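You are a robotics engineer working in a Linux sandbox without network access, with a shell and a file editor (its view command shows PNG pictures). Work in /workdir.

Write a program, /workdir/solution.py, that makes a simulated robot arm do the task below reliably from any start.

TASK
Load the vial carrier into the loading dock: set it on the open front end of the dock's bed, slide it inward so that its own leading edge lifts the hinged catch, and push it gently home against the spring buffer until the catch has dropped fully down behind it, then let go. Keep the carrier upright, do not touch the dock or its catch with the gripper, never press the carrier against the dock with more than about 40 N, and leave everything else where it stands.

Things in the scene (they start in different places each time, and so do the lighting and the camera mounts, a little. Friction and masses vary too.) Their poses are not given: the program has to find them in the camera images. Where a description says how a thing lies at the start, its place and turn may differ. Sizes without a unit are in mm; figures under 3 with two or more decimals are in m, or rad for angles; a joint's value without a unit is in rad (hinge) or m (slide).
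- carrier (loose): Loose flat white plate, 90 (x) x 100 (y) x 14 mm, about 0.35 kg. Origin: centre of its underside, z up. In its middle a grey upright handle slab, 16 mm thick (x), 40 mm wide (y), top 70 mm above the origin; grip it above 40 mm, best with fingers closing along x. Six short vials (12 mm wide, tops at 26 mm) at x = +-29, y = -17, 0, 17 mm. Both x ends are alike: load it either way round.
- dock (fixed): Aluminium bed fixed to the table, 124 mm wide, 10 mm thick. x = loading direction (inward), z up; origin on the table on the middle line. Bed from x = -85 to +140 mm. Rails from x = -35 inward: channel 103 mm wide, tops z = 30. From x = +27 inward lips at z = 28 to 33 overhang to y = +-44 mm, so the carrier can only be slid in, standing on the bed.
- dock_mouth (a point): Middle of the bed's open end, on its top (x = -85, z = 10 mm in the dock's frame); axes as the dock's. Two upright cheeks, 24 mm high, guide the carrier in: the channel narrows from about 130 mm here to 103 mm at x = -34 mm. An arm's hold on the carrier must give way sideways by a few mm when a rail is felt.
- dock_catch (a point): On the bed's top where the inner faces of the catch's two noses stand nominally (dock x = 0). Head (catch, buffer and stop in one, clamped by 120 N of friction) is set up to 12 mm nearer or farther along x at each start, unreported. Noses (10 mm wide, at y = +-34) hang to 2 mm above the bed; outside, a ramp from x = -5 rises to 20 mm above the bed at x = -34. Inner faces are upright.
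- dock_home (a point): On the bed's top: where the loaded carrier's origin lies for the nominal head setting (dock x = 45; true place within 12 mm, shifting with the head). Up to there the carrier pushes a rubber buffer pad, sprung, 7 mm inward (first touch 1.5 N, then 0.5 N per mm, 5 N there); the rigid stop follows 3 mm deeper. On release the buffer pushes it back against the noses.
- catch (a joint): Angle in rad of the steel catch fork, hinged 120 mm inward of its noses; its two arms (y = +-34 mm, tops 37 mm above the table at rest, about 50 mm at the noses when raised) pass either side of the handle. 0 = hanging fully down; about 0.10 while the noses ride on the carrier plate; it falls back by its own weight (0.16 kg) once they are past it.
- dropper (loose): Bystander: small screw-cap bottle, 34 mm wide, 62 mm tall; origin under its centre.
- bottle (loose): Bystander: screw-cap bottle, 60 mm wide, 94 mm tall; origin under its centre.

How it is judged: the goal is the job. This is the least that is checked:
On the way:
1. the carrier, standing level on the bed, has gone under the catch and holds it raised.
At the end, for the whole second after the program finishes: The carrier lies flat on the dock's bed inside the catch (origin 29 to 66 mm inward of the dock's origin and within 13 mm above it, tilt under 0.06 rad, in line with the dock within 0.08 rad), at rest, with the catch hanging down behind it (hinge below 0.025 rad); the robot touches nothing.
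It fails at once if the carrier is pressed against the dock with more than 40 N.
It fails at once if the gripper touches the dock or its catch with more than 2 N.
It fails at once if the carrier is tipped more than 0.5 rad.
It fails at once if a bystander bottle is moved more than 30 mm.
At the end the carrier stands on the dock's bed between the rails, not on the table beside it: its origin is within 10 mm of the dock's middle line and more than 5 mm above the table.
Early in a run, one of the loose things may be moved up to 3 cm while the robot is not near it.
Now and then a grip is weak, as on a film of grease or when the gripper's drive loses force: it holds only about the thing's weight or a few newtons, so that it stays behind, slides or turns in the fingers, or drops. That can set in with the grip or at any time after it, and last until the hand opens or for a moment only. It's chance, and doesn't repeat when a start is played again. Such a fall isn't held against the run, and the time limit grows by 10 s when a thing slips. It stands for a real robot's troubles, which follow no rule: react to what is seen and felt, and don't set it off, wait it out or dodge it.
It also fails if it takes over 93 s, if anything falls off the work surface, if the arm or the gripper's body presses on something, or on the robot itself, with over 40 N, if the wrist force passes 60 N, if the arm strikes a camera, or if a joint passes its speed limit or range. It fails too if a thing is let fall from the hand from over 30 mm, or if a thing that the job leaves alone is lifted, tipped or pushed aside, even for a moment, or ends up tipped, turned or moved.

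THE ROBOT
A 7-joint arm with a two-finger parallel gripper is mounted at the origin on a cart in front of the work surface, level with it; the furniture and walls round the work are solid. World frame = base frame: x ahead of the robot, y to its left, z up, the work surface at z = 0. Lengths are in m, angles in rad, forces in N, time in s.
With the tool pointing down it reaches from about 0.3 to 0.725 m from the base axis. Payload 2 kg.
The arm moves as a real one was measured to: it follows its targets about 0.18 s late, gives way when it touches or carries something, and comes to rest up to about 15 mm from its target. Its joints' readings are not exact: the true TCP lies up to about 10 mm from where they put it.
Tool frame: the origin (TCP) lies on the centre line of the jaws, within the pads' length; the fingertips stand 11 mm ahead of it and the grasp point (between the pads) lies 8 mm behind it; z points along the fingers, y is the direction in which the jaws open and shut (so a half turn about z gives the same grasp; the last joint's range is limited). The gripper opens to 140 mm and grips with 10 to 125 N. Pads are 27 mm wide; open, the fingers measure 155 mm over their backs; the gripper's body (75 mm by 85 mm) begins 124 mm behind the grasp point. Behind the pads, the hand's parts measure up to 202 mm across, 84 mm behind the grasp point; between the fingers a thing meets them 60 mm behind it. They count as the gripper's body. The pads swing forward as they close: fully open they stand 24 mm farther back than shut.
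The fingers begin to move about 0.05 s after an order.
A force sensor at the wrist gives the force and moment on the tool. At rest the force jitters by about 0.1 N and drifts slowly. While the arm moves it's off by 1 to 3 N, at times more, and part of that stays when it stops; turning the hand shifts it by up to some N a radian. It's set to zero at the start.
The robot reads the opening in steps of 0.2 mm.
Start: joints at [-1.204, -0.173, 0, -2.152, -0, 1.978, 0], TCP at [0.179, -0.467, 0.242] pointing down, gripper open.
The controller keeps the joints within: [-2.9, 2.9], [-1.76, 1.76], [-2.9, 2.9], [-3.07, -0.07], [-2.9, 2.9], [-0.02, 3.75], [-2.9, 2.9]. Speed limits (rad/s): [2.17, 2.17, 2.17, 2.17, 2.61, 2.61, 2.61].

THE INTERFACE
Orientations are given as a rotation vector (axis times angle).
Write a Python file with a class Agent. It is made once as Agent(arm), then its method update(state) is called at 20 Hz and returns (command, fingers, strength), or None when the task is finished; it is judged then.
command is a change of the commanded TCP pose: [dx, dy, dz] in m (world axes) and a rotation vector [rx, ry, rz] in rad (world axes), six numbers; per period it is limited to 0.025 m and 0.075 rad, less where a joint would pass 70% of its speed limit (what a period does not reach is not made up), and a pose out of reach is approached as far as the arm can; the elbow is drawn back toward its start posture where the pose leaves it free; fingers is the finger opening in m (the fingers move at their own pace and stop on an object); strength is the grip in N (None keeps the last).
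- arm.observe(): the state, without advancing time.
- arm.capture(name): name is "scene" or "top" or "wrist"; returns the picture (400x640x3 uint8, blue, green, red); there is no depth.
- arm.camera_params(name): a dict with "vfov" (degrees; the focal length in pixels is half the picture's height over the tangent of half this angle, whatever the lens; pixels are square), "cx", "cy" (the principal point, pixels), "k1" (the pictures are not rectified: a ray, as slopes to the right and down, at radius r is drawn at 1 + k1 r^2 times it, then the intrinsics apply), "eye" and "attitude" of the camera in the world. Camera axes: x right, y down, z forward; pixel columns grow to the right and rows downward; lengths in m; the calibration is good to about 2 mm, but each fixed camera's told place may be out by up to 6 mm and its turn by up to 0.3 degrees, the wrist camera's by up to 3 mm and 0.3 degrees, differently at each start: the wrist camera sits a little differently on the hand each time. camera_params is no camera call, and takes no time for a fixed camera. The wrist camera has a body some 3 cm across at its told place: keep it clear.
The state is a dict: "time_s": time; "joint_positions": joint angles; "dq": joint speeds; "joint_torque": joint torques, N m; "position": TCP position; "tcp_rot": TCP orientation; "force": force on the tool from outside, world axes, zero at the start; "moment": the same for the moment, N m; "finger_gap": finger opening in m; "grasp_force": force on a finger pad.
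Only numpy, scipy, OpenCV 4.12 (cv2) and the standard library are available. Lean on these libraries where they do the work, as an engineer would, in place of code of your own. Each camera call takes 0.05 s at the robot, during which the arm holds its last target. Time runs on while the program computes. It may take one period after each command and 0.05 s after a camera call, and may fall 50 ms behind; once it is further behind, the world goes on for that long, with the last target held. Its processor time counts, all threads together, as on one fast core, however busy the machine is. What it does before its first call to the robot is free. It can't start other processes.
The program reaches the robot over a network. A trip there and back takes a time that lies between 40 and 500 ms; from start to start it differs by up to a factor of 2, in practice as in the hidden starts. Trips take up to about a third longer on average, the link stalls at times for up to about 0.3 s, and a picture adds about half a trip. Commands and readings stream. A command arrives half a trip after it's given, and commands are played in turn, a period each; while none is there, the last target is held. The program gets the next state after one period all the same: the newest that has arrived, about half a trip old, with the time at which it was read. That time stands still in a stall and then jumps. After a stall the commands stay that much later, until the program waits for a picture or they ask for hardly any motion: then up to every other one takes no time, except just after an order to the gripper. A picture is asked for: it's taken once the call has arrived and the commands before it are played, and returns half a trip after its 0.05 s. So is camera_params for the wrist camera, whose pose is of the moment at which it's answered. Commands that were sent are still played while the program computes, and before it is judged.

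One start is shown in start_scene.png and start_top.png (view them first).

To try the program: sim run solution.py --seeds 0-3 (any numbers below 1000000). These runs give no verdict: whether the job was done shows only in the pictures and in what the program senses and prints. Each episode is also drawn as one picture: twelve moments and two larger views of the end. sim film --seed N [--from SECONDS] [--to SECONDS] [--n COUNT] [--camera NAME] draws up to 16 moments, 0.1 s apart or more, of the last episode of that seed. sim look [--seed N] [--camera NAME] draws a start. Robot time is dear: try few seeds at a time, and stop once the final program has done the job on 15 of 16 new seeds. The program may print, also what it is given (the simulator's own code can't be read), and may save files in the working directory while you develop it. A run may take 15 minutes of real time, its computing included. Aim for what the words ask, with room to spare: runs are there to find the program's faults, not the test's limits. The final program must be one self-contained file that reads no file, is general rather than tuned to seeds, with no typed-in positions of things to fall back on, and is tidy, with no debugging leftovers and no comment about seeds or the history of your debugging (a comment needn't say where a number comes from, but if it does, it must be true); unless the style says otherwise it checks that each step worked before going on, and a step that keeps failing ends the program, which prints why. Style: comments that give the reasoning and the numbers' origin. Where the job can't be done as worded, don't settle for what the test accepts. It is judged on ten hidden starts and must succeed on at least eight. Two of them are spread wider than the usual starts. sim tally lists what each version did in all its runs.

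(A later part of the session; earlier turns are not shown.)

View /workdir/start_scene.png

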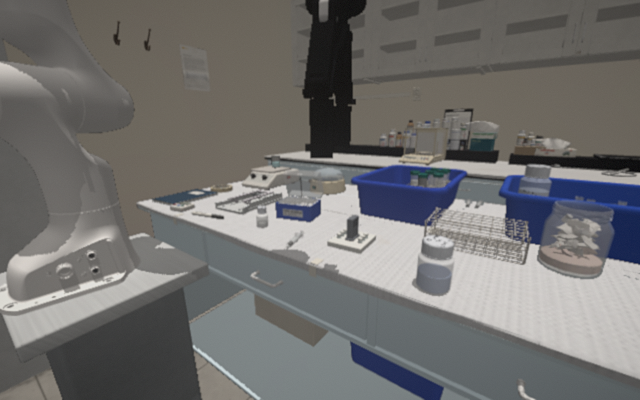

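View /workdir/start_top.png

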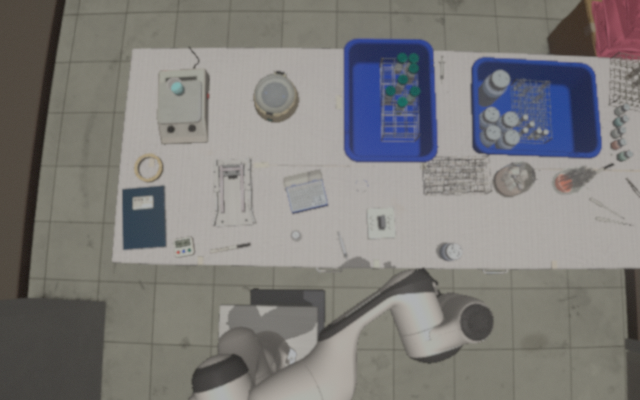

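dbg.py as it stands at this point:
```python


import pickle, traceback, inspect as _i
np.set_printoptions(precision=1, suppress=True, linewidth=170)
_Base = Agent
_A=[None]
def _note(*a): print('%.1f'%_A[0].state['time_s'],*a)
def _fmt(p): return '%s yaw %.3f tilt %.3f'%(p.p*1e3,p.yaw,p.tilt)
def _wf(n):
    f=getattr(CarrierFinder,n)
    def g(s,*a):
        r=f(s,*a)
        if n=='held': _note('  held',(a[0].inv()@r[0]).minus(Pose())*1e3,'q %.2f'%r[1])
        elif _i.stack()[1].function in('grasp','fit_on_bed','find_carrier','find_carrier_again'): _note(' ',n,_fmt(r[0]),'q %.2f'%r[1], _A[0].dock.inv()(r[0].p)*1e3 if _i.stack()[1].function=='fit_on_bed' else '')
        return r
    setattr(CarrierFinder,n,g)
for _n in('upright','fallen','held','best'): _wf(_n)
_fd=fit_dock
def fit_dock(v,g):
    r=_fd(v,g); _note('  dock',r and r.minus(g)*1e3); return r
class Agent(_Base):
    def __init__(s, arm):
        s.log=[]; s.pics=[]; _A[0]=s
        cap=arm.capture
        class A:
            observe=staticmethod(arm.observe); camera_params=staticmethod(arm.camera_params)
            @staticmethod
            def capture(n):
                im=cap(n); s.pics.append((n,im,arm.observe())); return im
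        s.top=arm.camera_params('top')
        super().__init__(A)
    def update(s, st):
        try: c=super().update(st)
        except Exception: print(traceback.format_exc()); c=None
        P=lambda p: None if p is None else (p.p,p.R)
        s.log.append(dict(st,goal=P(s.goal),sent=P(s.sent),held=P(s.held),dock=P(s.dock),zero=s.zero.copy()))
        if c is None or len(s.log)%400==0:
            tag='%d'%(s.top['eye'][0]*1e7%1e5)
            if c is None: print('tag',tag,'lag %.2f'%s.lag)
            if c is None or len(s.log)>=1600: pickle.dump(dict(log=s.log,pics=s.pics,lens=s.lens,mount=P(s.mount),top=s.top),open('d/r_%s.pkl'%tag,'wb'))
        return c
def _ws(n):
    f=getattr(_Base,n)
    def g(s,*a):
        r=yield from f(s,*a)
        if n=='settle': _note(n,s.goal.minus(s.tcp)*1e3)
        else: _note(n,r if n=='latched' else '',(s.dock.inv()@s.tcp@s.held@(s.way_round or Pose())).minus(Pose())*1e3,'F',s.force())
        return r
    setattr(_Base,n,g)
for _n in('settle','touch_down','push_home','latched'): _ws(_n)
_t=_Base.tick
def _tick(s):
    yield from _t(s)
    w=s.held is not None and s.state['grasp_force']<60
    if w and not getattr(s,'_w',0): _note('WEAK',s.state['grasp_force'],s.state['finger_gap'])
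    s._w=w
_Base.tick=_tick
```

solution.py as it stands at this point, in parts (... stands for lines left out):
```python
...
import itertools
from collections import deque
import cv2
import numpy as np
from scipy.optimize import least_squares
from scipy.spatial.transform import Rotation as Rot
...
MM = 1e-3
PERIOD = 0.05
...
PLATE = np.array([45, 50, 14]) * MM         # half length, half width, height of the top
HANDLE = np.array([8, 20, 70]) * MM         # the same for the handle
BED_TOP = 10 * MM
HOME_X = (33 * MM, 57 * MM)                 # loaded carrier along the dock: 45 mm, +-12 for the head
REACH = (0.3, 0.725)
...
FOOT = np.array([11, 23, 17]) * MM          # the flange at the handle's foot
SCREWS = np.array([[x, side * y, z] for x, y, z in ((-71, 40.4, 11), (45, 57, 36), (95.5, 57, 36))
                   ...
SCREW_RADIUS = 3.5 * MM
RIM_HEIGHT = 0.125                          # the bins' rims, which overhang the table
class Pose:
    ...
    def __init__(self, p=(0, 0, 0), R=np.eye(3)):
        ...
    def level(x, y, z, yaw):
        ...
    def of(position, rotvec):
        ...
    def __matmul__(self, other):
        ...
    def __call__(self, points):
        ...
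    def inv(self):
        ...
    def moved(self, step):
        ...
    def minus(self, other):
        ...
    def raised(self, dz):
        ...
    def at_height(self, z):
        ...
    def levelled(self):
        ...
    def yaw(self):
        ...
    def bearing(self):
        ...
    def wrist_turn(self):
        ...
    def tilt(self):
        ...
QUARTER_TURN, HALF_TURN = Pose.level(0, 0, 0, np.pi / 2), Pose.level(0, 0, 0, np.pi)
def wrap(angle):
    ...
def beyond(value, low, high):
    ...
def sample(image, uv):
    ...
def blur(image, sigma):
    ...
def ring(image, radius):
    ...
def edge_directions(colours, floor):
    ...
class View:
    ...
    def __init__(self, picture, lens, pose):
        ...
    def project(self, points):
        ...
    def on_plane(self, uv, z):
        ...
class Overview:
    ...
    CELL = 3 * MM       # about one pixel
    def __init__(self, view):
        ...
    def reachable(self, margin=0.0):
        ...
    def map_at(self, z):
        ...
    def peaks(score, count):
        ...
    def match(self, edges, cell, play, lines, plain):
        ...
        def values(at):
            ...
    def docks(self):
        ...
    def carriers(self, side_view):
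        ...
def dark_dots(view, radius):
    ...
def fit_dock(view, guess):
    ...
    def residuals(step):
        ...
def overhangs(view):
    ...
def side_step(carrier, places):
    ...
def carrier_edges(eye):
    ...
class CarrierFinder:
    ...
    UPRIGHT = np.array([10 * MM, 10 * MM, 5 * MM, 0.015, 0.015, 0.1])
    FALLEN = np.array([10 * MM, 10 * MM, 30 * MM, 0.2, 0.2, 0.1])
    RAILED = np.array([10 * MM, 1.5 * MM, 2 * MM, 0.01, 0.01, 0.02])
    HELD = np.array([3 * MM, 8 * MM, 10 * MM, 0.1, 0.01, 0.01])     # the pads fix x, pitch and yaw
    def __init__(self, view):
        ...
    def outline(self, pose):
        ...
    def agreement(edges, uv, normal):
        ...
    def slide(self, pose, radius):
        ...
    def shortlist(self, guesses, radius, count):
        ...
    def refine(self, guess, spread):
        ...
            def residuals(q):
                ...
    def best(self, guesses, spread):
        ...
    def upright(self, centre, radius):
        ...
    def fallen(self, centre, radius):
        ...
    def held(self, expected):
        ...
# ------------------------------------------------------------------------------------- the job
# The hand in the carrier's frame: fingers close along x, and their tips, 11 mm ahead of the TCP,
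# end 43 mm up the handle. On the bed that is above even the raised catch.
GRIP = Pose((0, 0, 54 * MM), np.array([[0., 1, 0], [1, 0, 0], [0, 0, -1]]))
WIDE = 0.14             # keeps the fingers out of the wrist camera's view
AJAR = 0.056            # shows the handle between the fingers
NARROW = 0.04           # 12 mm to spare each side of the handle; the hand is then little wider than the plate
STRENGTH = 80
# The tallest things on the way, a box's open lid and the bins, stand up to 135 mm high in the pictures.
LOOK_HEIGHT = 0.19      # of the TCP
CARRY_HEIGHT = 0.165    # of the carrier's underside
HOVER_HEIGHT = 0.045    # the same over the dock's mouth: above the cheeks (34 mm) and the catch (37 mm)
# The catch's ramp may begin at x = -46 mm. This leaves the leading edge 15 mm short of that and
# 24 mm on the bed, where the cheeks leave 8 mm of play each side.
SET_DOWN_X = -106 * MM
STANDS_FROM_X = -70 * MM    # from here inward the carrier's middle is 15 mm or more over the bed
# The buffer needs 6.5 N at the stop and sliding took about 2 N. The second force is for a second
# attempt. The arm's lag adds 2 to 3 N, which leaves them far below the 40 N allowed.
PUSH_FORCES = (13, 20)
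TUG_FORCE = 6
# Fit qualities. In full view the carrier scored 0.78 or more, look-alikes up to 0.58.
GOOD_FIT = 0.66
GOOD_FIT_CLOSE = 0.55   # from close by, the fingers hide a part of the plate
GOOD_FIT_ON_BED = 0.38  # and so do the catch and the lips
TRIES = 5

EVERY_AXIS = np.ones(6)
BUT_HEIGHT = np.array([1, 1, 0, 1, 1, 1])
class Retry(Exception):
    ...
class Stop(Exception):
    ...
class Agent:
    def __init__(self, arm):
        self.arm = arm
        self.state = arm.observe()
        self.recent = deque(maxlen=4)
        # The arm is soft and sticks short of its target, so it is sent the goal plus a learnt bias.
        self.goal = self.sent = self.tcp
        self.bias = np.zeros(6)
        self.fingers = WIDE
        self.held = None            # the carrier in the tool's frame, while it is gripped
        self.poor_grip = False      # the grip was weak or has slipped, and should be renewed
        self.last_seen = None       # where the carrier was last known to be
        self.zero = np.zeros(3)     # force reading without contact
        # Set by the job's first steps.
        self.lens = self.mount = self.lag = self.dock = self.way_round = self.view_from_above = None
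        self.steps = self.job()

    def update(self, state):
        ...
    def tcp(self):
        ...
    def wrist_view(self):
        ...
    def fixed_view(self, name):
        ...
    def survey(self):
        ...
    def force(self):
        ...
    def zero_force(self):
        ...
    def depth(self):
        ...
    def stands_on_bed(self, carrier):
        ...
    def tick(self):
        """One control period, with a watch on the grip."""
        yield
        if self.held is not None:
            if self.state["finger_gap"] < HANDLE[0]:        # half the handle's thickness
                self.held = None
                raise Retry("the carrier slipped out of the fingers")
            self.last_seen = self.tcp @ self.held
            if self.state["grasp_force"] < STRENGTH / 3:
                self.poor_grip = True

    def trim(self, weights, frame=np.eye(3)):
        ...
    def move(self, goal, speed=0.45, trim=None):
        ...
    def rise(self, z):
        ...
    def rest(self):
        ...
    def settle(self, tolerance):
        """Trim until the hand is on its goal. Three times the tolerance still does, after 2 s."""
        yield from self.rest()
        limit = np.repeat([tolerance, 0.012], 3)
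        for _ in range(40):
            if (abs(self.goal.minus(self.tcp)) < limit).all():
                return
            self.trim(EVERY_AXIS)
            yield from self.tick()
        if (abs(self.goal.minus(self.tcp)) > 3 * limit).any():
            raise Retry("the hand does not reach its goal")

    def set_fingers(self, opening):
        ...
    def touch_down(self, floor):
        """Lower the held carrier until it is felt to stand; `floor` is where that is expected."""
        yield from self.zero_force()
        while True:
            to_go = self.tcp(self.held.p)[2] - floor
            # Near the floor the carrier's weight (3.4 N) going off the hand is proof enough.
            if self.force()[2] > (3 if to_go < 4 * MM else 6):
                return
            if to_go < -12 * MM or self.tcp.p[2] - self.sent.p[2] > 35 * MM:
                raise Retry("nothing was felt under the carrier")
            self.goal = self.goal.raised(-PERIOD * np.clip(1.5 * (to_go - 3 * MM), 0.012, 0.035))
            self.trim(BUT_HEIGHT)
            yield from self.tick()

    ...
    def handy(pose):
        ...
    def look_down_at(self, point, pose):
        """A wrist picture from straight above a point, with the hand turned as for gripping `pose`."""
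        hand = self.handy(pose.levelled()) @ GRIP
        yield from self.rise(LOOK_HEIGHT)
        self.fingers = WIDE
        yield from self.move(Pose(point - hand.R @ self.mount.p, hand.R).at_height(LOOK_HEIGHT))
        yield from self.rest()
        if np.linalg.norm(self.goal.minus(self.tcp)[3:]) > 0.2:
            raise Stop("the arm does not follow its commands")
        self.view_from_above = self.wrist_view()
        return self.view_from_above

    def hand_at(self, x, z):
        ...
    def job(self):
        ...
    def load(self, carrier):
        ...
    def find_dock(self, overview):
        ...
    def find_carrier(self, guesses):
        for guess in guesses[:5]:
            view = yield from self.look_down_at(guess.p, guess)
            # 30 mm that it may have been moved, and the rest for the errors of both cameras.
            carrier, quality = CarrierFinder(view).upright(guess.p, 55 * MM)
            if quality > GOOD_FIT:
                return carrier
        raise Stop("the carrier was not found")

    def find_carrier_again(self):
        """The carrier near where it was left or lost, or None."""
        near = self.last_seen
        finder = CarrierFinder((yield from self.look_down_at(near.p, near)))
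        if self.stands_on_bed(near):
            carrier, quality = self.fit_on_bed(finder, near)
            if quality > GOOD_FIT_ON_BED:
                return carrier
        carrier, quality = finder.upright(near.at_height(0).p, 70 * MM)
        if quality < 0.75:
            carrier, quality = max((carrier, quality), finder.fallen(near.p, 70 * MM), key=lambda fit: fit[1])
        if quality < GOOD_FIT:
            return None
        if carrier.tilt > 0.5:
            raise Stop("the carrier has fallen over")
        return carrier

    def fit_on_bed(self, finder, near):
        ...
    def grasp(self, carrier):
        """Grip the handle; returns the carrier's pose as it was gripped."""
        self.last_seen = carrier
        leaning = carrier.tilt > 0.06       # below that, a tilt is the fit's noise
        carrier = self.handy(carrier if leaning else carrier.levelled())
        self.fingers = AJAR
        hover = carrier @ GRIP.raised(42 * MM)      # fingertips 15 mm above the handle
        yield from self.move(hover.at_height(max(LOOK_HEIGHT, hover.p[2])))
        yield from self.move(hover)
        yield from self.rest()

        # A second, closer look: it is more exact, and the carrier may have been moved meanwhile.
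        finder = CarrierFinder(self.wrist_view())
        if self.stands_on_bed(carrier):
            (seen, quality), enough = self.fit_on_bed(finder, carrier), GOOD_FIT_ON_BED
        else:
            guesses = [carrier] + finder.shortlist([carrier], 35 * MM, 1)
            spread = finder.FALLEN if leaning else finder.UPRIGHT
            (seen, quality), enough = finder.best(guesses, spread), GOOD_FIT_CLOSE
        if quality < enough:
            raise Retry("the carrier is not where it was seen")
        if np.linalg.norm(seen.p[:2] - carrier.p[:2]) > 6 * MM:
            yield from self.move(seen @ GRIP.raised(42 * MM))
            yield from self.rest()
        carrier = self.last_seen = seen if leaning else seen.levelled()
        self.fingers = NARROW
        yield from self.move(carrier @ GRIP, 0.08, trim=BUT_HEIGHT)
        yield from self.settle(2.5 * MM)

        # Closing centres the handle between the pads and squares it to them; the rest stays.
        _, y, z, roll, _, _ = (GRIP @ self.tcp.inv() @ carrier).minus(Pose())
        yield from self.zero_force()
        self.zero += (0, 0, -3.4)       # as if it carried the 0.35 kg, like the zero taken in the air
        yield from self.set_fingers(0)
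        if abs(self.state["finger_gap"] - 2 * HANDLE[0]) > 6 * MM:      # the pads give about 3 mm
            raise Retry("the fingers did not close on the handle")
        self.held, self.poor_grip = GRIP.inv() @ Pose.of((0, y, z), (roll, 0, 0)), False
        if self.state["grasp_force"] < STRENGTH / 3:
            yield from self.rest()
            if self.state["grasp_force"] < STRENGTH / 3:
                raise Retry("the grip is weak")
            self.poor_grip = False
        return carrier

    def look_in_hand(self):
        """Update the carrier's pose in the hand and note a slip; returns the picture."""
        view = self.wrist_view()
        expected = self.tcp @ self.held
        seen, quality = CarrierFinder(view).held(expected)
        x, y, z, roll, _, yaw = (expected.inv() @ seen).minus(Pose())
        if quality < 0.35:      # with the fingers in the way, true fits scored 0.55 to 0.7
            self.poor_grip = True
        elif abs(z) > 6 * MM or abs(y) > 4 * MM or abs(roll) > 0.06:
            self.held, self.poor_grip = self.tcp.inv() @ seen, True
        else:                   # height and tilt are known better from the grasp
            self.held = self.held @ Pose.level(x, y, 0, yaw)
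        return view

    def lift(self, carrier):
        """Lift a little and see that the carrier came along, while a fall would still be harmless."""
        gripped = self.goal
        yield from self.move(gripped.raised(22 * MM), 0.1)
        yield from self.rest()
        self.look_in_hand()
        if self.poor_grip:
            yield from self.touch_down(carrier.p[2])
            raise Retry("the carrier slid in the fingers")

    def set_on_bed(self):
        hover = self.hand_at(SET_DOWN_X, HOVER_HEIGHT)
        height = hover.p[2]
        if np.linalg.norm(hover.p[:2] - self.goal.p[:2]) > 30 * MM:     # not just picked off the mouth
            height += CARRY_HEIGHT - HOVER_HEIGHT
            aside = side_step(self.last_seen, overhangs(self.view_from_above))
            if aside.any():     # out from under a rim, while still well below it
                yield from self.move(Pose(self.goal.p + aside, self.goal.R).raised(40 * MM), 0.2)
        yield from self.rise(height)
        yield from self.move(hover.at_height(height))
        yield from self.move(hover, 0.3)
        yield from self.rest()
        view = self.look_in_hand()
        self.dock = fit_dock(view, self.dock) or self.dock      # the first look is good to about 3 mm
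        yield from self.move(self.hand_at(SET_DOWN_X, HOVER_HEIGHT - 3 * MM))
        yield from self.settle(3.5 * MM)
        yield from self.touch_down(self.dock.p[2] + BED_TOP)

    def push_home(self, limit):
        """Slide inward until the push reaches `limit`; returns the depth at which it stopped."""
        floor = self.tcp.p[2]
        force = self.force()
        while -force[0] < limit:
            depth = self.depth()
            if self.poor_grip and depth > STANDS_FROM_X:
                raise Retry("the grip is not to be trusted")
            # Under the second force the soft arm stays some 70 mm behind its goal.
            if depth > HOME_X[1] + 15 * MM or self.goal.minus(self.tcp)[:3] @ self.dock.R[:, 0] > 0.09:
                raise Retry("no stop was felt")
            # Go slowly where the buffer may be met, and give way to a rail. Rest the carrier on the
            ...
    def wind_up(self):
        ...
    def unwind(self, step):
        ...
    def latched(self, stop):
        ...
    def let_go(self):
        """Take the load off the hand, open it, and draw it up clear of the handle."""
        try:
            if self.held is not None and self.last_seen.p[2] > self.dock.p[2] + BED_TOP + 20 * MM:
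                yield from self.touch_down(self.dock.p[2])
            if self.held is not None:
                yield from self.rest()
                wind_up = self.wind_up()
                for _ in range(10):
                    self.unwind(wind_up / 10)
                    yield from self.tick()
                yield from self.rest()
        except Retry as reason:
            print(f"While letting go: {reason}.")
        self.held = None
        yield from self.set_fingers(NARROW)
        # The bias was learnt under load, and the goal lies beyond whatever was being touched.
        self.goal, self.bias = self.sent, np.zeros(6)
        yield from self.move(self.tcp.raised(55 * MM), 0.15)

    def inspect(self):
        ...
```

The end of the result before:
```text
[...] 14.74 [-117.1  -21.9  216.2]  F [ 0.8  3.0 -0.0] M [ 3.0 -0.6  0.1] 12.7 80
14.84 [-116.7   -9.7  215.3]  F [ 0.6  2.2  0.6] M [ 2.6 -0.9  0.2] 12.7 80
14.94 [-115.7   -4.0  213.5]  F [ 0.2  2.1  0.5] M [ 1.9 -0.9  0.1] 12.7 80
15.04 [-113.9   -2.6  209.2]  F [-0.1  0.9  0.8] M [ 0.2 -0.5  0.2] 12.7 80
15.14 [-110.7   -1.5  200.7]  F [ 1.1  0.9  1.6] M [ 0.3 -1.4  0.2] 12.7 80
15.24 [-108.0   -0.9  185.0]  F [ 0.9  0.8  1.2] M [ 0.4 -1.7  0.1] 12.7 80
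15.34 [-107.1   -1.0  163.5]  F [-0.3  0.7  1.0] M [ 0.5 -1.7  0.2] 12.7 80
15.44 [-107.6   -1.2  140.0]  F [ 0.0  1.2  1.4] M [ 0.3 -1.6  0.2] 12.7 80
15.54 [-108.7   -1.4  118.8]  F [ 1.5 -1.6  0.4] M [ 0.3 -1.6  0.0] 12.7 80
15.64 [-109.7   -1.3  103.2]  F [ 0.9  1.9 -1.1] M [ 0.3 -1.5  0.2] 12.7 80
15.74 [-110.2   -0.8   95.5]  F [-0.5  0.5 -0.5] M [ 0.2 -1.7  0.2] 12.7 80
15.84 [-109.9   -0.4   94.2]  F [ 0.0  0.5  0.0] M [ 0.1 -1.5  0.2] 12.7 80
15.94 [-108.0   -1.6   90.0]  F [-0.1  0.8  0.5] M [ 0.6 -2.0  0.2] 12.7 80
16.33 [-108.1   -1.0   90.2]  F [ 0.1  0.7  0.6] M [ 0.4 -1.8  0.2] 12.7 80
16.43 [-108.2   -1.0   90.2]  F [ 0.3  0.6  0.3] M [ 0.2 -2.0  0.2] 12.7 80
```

```bash
cd /workdir; python3 - <<'E'
s=open('solution.py').read()
def rep(a,b):
    global s
    assert s.count(a)==1,a
    s=s.replace(a,b)
rep('''        self.held, self.poor_grip = GRIP.inv() @ Pose.of((0, y, z), (roll, 0, 0)), False
        if self.state["grasp_force"] < STRENGTH / 3:
            yield from self.rest()
            if self.state["grasp_force"] < STRENGTH / 3:
                raise Retry("the grip is weak")
            self.poor_grip = False
''','''        if self.state["grasp_force"] < WEAK:
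            raise Retry("the grip is weak")
        self.held, self.poor_grip = GRIP.inv() @ Pose.of((0, y, z), (roll, 0, 0)), False
''')
rep('''self.state["grasp_force"] < STRENGTH / 3:
                self.poor''','''self.state["grasp_force"] < WEAK:
                self.poor''')
rep("STRENGTH = 80\n","STRENGTH = 80\nWEAK = STRENGTH / 2     # a sound grip reads within a few N of the order\n")
rep("elif abs(z) > 6 * MM or abs(y) > 4 * MM or abs(roll) > 0.06:","elif not -3.5 * MM < z < 7 * MM or abs(y) > 3 * MM or abs(roll) > 0.05:     # beyond the fit's noise")
rep('''    def lift(self, carrier):
        """Lift a little and see that the carrier came along, while a fall would still be harmless."""
        gripped = self.goal
        yield from self.move(gripped.raised(22 * MM), 0.1)
        yield from self.rest()
        self.look_in_hand()
        if self.poor_grip:
            yield from self.touch_down(carrier.p[2])
            raise Retry("the carrier slid in the fingers")

    def set_on_bed(self):
        hover = self.hand_at(SET_DOWN_X, HOVER_HEIGHT)
        height = hover.p[2]
        if np.linalg.norm(hover.p[:2] - self.goal.p[:2]) > 30 * MM:     # not just picked off the mouth
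            height += CARRY_HEIGHT - HOVER_HEIGHT
            aside = side_step(self.last_seen, overhangs(self.view_from_above))
            if aside.any():     # out from under a rim, while still well below it
                yield from self.move(Pose(self.goal.p + aside, self.goal.R).raised(40 * MM), 0.2)
        yield from self.rise(height)
        yield from self.move(hover.at_height(height))
''','''    def lift(self, carrier):
        """Lift to the height for carrying. If the grip fails on the way, put the carrier back."""
        # A little at first, to see that it comes along while a fall would still be harmless.
        way = [self.goal.raised(22 * MM)]
        yield from self.move(way[0], 0.1)
        yield from self.rest()
        self.look_in_hand()
        if np.linalg.norm(self.dock.inv()(carrier.p) - (SET_DOWN_X, 0, BED_TOP)) < 35 * MM:
            onward = [way[0].at_height(self.hand_at(SET_DOWN_X, HOVER_HEIGHT).p[2])]    # nothing to cross
        else:
            aside = side_step(carrier, overhangs(self.view_from_above))
            stepped = Pose(way[0].p + aside, way[0].R)
            onward = [stepped.raised(30 * MM)] if aside.any() else []   # out from under a rim
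            onward.append(stepped.at_height(CARRY_HEIGHT + GRIP.p[2]))
        for pose in onward:
            if not self.poor_grip:
                way.append(pose)
                yield from self.move(pose)
        if self.poor_grip:
            for pose in way[-2::-1]:
                yield from self.move(pose, 0.25)
            yield from self.put_down(carrier.p[2])
            raise Retry("the grip did not hold")

    def put_down(self, floor):
        """Lower the carrier on to whatever is there. A hand that merely slides down the handle
        feels nothing, but then the carrier stands already."""
        yield from self.rest()
        yield from self.touch_down(floor)
        self.aloft = False

    def set_on_bed(self):
        hover = self.hand_at(SET_DOWN_X, HOVER_HEIGHT)
        yield from self.move(hover.at_height(self.goal.p[2]))
''')
# touch_down reports instead of raising
rep('''        """Lower the held carrier until it is felt to stand; `floor` is where that is expected."""
''','''        """Lower the held carrier to where `floor` is expected; returns whether it was felt to stand."""
''')
rep('''            if self.force()[2] > (3 if to_go < 4 * MM else 6):
                return
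            if to_go < -12 * MM or self.tcp.p[2] - self.sent.p[2] > 35 * MM:
                raise Retry("nothing was felt under the carrier")
''','''            felt = self.force()[2] > (3 if to_go < 4 * MM else 6)
            if felt or to_go < -12 * MM or self.tcp.p[2] - self.sent.p[2] > 35 * MM:
                self.aloft = False
                return felt
''')
rep('''            yield from self.put_down(carrier.p[2])
            raise Retry("the grip did not hold")

    def put_down(self, floor):
        """Lower the carrier on to whatever is there. A hand that merely slides down the handle
        feels nothing, but then the carrier stands already."""
        yield from self.rest()
        yield from self.touch_down(floor)
        self.aloft = False
''','''            yield from self.rest()
            yield from self.touch_down(carrier.p[2])    # a hand sliding down the handle may feel nothing
            raise Retry("the grip did not hold")
''')
rep('''        way = [self.goal.raised(22 * MM)]
''','''        way = [self.goal.raised(22 * MM)]
        self.aloft = True
''')
rep('''        yield from self.touch_down(self.dock.p[2] + BED_TOP)
''','''        if not (yield from self.touch_down(self.dock.p[2] + BED_TOP)):
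            raise Retry("the bed was not felt under the carrier")
''')
rep("if self.held is not None and self.last_seen.p[2] > self.dock.p[2] + BED_TOP + 20 * MM:\n                yield from self.touch_down(self.dock.p[2])","if self.held is not None and self.aloft:\n                yield from self.touch_down(self.dock.p[2] + BED_TOP)")
rep('''        self.held = None
        yield from self.set_fingers(NARROW)''','''        self.held, self.aloft = None, False
        yield from self.set_fingers(NARROW)''')
rep('''        self.poor_grip = False      #''','''        self.aloft = False          # it has been lifted and not yet set down
        self.poor_grip = False      #''')
rep('''        carrier, quality = finder.upright(near.at_height(0).p, 70 * MM)
        if quality < 0.75:
            carrier, quality = max((carrier, quality), finder.fallen(near.p, 70 * MM), key=lambda fit: fit[1])
        if quality < GOOD_FIT:
            return None
        if carrier.tilt > 0.5:
            raise Stop("the carrier has fallen over")
        return carrier
''','''        # Lost at full speed, it flies on some 80 mm. Look-alikes are unlikely just there.
        carrier, quality = self.fit_anyhow(finder, near.p, 90 * MM)
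        return carrier if quality > GOOD_FIT_CLOSE else None

    def fit_anyhow(self, finder, centre, radius):
        """Fit the carrier standing on the table or, once it has been handled, lying as it fell."""
        fit = finder.upright(centre * (1, 1, 0), radius)
        if self.last_seen is not None and fit[1] < 0.78:
            fit = max(fit, finder.fallen(centre, radius), key=lambda f: f[1])
        return fit
''')
rep("CarrierFinder(view).upright(guess.p, 55 * MM)","self.fit_anyhow(CarrierFinder(view), guess.p, 55 * MM)")
rep('''        self.last_seen = carrier
        leaning''','''        if carrier.tilt > 0.5:
            raise Stop("the carrier has fallen over")
        self.last_seen = carrier
        leaning''')
rep("TRIES = 5","TRIES = 6")
rep("In full view the carrier scored 0.78 or more","In full view the carrier scored 0.75 or more")
open('solution.py','w').write(s)
E
sed -i 's/"find_carrier_again"//; s/'"'find_carrier_again'"'/'"'fit_anyhow'"'/' dbg.py
cat > inj_a.py <<'E'
_sb=_Base.set_on_bed
def _sb2(s):
    yield from _sb(s); s.poor_grip=True
_Base.set_on_bed=_sb2
_la=_Base.latched
def _la2(s,stop):
    r=yield from _la(s,stop)
    if not hasattr(s,'_once'): s._once=1; raise Retry('injected at home')
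    return r
_Base.latched=_la2
E
cat > inj_b.py <<'E'
_sb=_Base.set_on_bed
def _sb2(s):
    if not hasattr(s,'_once'):
        s._once=1
        h=Pose.level(.505,-.125,.165,.5)@s.held.inv()
        yield from s.move(h); yield from s.move(h.raised(-.085),.2); yield from s.rest()
        yield from s.touch_down(.05); raise Retry('injected: left on the box')
    yield from _sb(s)
_Base.set_on_bed=_sb2
_ph=_Base.push_home
def _ph2(s,f):
    return (yield from _ph(s,5.0 if f==13 else f))
_Base.push_home=_ph2
E
F='settle|dock \[|picture'; cat solution.py dbg.py inj_a.py > inja.py; cat solution.py dbg.py inj_b.py > injb.py; sim run inja.py --seeds 108 | grep -vE "$F"; sim run injb.py --seeds 109 | grep -vE "settle|dock \["
```

```text
seed 108: ran (61.19 s, 2.22 s of it while the program computed)
  peaks (forces smoothed over 0.04 s; joint_speed as a share of its limit): {'wrist_N': 16.43, 'joint_speed': 0.55}
  printed:
    6.5   upright [ 426.1 -379.1   -5.3] yaw 0.695 tilt 0.006 q 0.88 
    8.8   best [ 428.1 -377.5   -3.8] yaw -2.435 tilt 0.009 q 0.78 
    13.0   held [ 0.6 -0.3  1.4 18.4  3.3 -2.9] q 0.66
    17.3   held [ 0.3  0.5 -0.6 14.1  1.9 -0.3] q 0.70
    22.1 touch_down  [-104.3    0.3    8.     0.4   -3.4   -0.4] F [-0.8 -0.1  3.4]
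    At 23.6 s: the grip is not to be trusted.
    28.1   dock None
    28.1   best [514. 134.   7.] yaw 3.112 tilt 0.003 q 0.74 [-49.3   0.3   9.1]
    30.3   dock None
    30.3   best [513.  135.    6.6] yaw 3.108 tilt 0.005 q 0.69 [-50.2   1.2   8.7]
    38.8 push_home  [40.6 -0.4 11.3 -0.4 16.5 -8.9] F [-15.2  -0.2  10.5]
    41.4 latched True [ 35.7  -0.1  10.7   3.5  24.2 -12.3] F [ 7.8 -0.3  2.9]
    At 41.4 s: injected at home.
    45.6   best [601.6 130.7   5.3] yaw 3.118 tilt 0.004 q 0.65 [38.7  0.1 10.6]
    48.0   best [600.5 132.3   6.7] yaw 3.123 tilt 0.003 q 0.60 [38.6  0.2  9.5]
    53.9 push_home  [42.  -0.2 11.4 -9.9 13.5  1.9] F [-14.5  -0.4  10.4]
    56.8 latched True [ 36.7  -0.1  11.1 -12.8  25.3   2.7] F [8.5 0.5 2.8]
    59.7   best [600.7 132.    6.3] yaw 3.116 tilt 0.002 q 0.62 [38.7  0.2  9.5]
    The carrier is loaded and latched.
    tag 71047 lag 0.30
1 run
seed 109: ran (70.85 s, 2.92 s of it while the program computed)
  peaks (forces smoothed over 0.04 s; joint_speed as a share of its limit): {'wrist_N': 38.38, 'joint_speed': 0.55}
  printed:
    6.6   upright [ 499.3 -294.9   -5.1] yaw 0.858 tilt 0.008 q 0.87 
    9.0   best [ 500.5 -294.5   -3.8] yaw -2.277 tilt 0.009 q 0.78 
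    12.2   held [-2.8 -0.6  0.3 11.   3.9 -1.5] q 0.65
    19.4 touch_down  [  -78.6  -216.1   144.3    50.7   -41.3 -2634.6] F [-0.2  0.1  0.2]
    At 19.4 s: injected: left on the box.
    27.9   upright [ 514.5 -141.5   -5. ] yaw 0.228 tilt 0.001 q 0.45 
    27.9   fallen [ 505.9 -109.3   -4.9] yaw 0.244 tilt 0.225 q 0.53 
    33.8   upright [ 365.  -169.8   -5.8] yaw 0.014 tilt 0.008 q 0.87 
    36.0   best [ 365.7 -168.4   -5.6] yaw -3.129 tilt 0.006 q 0.85 
    39.3   held [-3.1 -0.9  0.8 11.5  5.8 -0.9] q 0.66
    43.3   held [ -0.8  -0.4  -0.8  11.4 -10.    4.4] q 0.64
    47.1 touch_down  [-106.2   -0.3   10.2    0.1   -5.5   -0.7] F [-0.1 -0.2  3.1]
    53.0 push_home  [44.4  1.5 11.8 -4.7  9.   2.4] F [-6.1 -0.3  8. ]
    55.6 latched False [20.5 -0.3 12.  -8.5 28.   6.4] F [1.7 0.2 5.9]
    63.4 push_home  [51.3 -0.8 12.8 -0.6  8.   2. ] F [-23.1   0.4  13.4]
    66.5 latched True [45.1 -0.8 12.   0.6 24.2  0.1] F [8.5 1.1 1.3]
    69.3   best [646.8  84.3   8.5] yaw 3.110 tilt 0.005 q 0.60 [47.  -0.9  8.9]
    The carrier is loaded and latched.
    tag 76774 lag 0.27
seed 109 drawn, picture: /workdir/pics/film_62_109.png
1 run
```

```bash
cd /workdir; python3 - <<'E'
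import pickle,numpy as np
np.set_printoptions(precision=3,suppress=True,linewidth=200)
d=pickle.load(open('d/r_76774.pkl','rb'))
for s in d['log'][::3]:
    if 14<s['time_s']<23: print('%.2f'%s['time_s'],s['position'],s['goal'][0],s['force'].round(1),round(s['finger_gap'],4),round(s['grasp_force']))
E
sim film --seed 109 --from 15 --to 23 --n 12
```

View /workdir/pics/film_62_109.png

```text
14.13 [ 0.496 -0.296  0.213] [ 0.497 -0.289  0.219] [-0.  -1.1 -2.4] 0.0133 78
14.29 [ 0.497 -0.294  0.213] [ 0.498 -0.284  0.219] [-0.5 -1.8 -3.2] 0.0133 78
14.43 [ 0.498 -0.291  0.213] [ 0.498 -0.279  0.219] [-1.1 -2.4 -2.5] 0.0133 78
14.58 [ 0.499 -0.288  0.213] [ 0.498 -0.273  0.219] [-0.4 -1.3 -3.2] 0.0133 78
14.73 [ 0.501 -0.284  0.213] [ 0.499 -0.267  0.219] [ 0.2 -1.4 -2.9] 0.0133 78
14.89 [ 0.504 -0.279  0.213] [ 0.499 -0.26   0.219] [-0.1 -2.8 -2.2] 0.0133 78
15.04 [ 0.505 -0.273  0.212] [ 0.5   -0.253  0.22 ] [ 2.8 -2.1 -2.2] 0.0133 78
15.18 [ 0.506 -0.266  0.212] [ 0.5   -0.245  0.22 ] [-0.3 -3.2 -2.6] 0.0133 78
15.34 [ 0.507 -0.258  0.213] [ 0.501 -0.237  0.22 ] [ 2.4 -2.4 -3.1] 0.0133 78
15.49 [ 0.507 -0.25   0.213] [ 0.501 -0.229  0.22 ] [ 1.6 -3.9 -3.5] 0.0133 78
15.63 [ 0.507 -0.243  0.213] [ 0.502 -0.221  0.22 ] [ 1.9 -2.2 -2.4] 0.0133 78
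15.78 [ 0.507 -0.234  0.213] [ 0.502 -0.212  0.22 ] [ 2.8 -3.2 -3.2] 0.0133 78
15.94 [ 0.507 -0.225  0.214] [ 0.503 -0.204  0.22 ] [ 2.4 -3.2 -3.7] 0.0133 78
16.08 [ 0.507 -0.217  0.214] [ 0.503 -0.195  0.22 ] [ 2.2 -4.6 -3.2] 0.0133 78
16.24 [ 0.507 -0.208  0.214] [ 0.503 -0.187  0.22 ] [ 2.6 -2.3 -3.1] 0.0133 78
16.38 [ 0.507 -0.2    0.214] [ 0.504 -0.179  0.22 ] [ 2.4 -2.5 -3.8] 0.0133 78
16.54 [ 0.507 -0.191  0.214] [ 0.504 -0.171  0.221] [ 2.6 -2.6 -2.5] 0.0133 78
16.68 [ 0.508 -0.183  0.214] [ 0.505 -0.164  0.221] [ 4.1 -3.1 -2.3] 0.0133 78
16.83 [ 0.508 -0.175  0.214] [ 0.505 -0.157  0.221] [ 4.3 -2.  -2.7] 0.0133 78
16.98 [ 0.508 -0.168  0.214] [ 0.506 -0.15   0.221] [ 4.5 -2.7 -4.1] 0.0133 78
17.13 [ 0.508 -0.161  0.215] [ 0.506 -0.144  0.221] [ 4.2 -2.6 -3.5] 0.0133 78
17.29 [ 0.508 -0.153  0.215] [ 0.506 -0.139  0.221] [ 3.4 -1.3 -3.4] 0.0133 78
17.43 [ 0.509 -0.148  0.215] [ 0.507 -0.134  0.221] [ 5.  -1.5 -4.4] 0.0133 78
17.58 [ 0.509 -0.142  0.215] [ 0.507 -0.13   0.221] [ 4.2 -0.8 -2.4] 0.0133 78
17.73 [ 0.509 -0.137  0.215] [ 0.507 -0.127  0.221] [ 4.6 -0.6 -3.1] 0.0133 78
17.89 [ 0.509 -0.132  0.215] [ 0.507 -0.125  0.221] [ 5.7 -1.6 -3.4] 0.0133 78
18.04 [ 0.509 -0.129  0.215] [ 0.507 -0.124  0.221] [ 4.7 -0.7 -3.1] 0.0133 78
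18.19 [ 0.51  -0.126  0.215] [ 0.507 -0.123  0.22 ] [ 5.8  0.  -2.7] 0.0133 78
18.34 [ 0.51  -0.125  0.215] [ 0.507 -0.123  0.204] [ 4.8 -0.6 -2.9] 0.0133 78
18.49 [ 0.51  -0.124  0.213] [ 0.507 -0.123  0.179] [ 4.7 -0.8 -2.6] 0.0133 78
18.63 [ 0.509 -0.124  0.205] [ 0.507 -0.123  0.153] [ 5.4 -1.3 -1.4] 0.0133 78
18.79 [ 0.512 -0.125  0.199] [ 0.507 -0.123  0.137] [-1.  -0.  19.6] 0.0133 81
18.94 [ 0.516 -0.126  0.198] [ 0.507 -0.123  0.136] [-5.2  2.2 32.6] 0.0133 82
19.09 [ 0.516 -0.126  0.198] [ 0.507 -0.123  0.136] [-5.8  1.8 35.3] 0.0133 82
19.23 [ 0.516 -0.126  0.198] [ 0.507 -0.123  0.136] [-5.3  1.7 35.5] 0.0133 82
19.39 [ 0.516 -0.126  0.198] [ 0.507 -0.123  0.136] [-5.8  1.5 35.5] 0.0133 82
19.54 [ 0.516 -0.126  0.198] [ 0.507 -0.123  0.136] [-5.5  1.7 35.5] 0.0133 82
19.68 [ 0.515 -0.126  0.198] [ 0.507 -0.123  0.136] [-5.9  1.3 35.5] 0.0133 82
19.83 [ 0.515 -0.126  0.198] [ 0.509 -0.123  0.136] [-6.   1.6 35.4] 0.0133 82
19.99 [ 0.516 -0.126  0.198] [ 0.512 -0.123  0.136] [-6.6  1.8 35.8] 0.0133 82
20.13 [ 0.515 -0.126  0.198] [ 0.514 -0.124  0.136] [-7.5  1.8 35.9] 0.0133 82
20.29 [ 0.515 -0.126  0.198] [ 0.515 -0.124  0.136] [-8.6  1.6 35.9] 0.0133 82
20.43 [ 0.518 -0.127  0.197] [ 0.515 -0.124  0.136] [-8.5  0.7 35.6] 0.0133 82
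20.59 [ 0.519 -0.127  0.197] [ 0.515 -0.124  0.136] [-7.6  1.  35.8] 0.0133 83
20.73 [ 0.519 -0.127  0.197] [ 0.515 -0.124  0.136] [-7.8  1.2 36.3] 0.0133 83
20.89 [ 0.517 -0.126  0.184] [ 0.515 -0.124  0.136] [-4.7 -0.6 18.2] 0.0357 12
21.04 [ 0.514 -0.128  0.171] [ 0.515 -0.124  0.136] [-1.8 -3.3 13.7] 0.04 7
21.19 [ 0.514 -0.128  0.171] [ 0.516 -0.122  0.142] [-3.4 -0.8 19.7] 0.04 11
21.34 [ 0.514 -0.128  0.171] [ 0.515 -0.123  0.157] [-3.6 -1.4 19.8] 0.04 11
21.49 [ 0.514 -0.128  0.171] [ 0.515 -0.125  0.178] [-2.7 -1.1 15.6] 0.04 9
21.64 [ 0.514 -0.128  0.172] [ 0.514 -0.126  0.198] [ 1.4 -1.3  5.8] 0.04 4
21.79 [ 0.513 -0.128  0.173] [ 0.514 -0.127  0.216] [ 3.5 -1.3 -1.3] 0.04 0
21.94 [ 0.513 -0.127  0.183] [ 0.514 -0.128  0.225] [ 4.7 -1.2 -2.1] 0.04 1
22.08 [ 0.514 -0.128  0.202] [ 0.514 -0.128  0.226] [ 3.6  0.3 -0.2] 0.04 0
22.24 [ 0.514 -0.128  0.217] [ 0.514 -0.129  0.226] [ 4.1 -1.1  0.9] 0.0499 0
22.38 [ 0.515 -0.128  0.222] [ 0.514 -0.129  0.225] [ 4.8 -0.5  0.4] 0.0852 0
22.53 [ 0.515 -0.129  0.222] [ 0.515 -0.13   0.225] [ 4.9 -1.   0.1] 0.1229 0
22.68 [ 0.515 -0.129  0.222] [ 0.516 -0.131  0.224] [4.9 0.  0. ] 0.14 0
22.84 [ 0.515 -0.129  0.222] [ 0.517 -0.132  0.223] [ 5.  -1.1  0.6] 0.14 0
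22.99 [ 0.515 -0.129  0.222] [ 0.518 -0.134  0.223] [ 4.3 -1.   0.4] 0.14 0
picture: /workdir/pics/part_2_109.png
```

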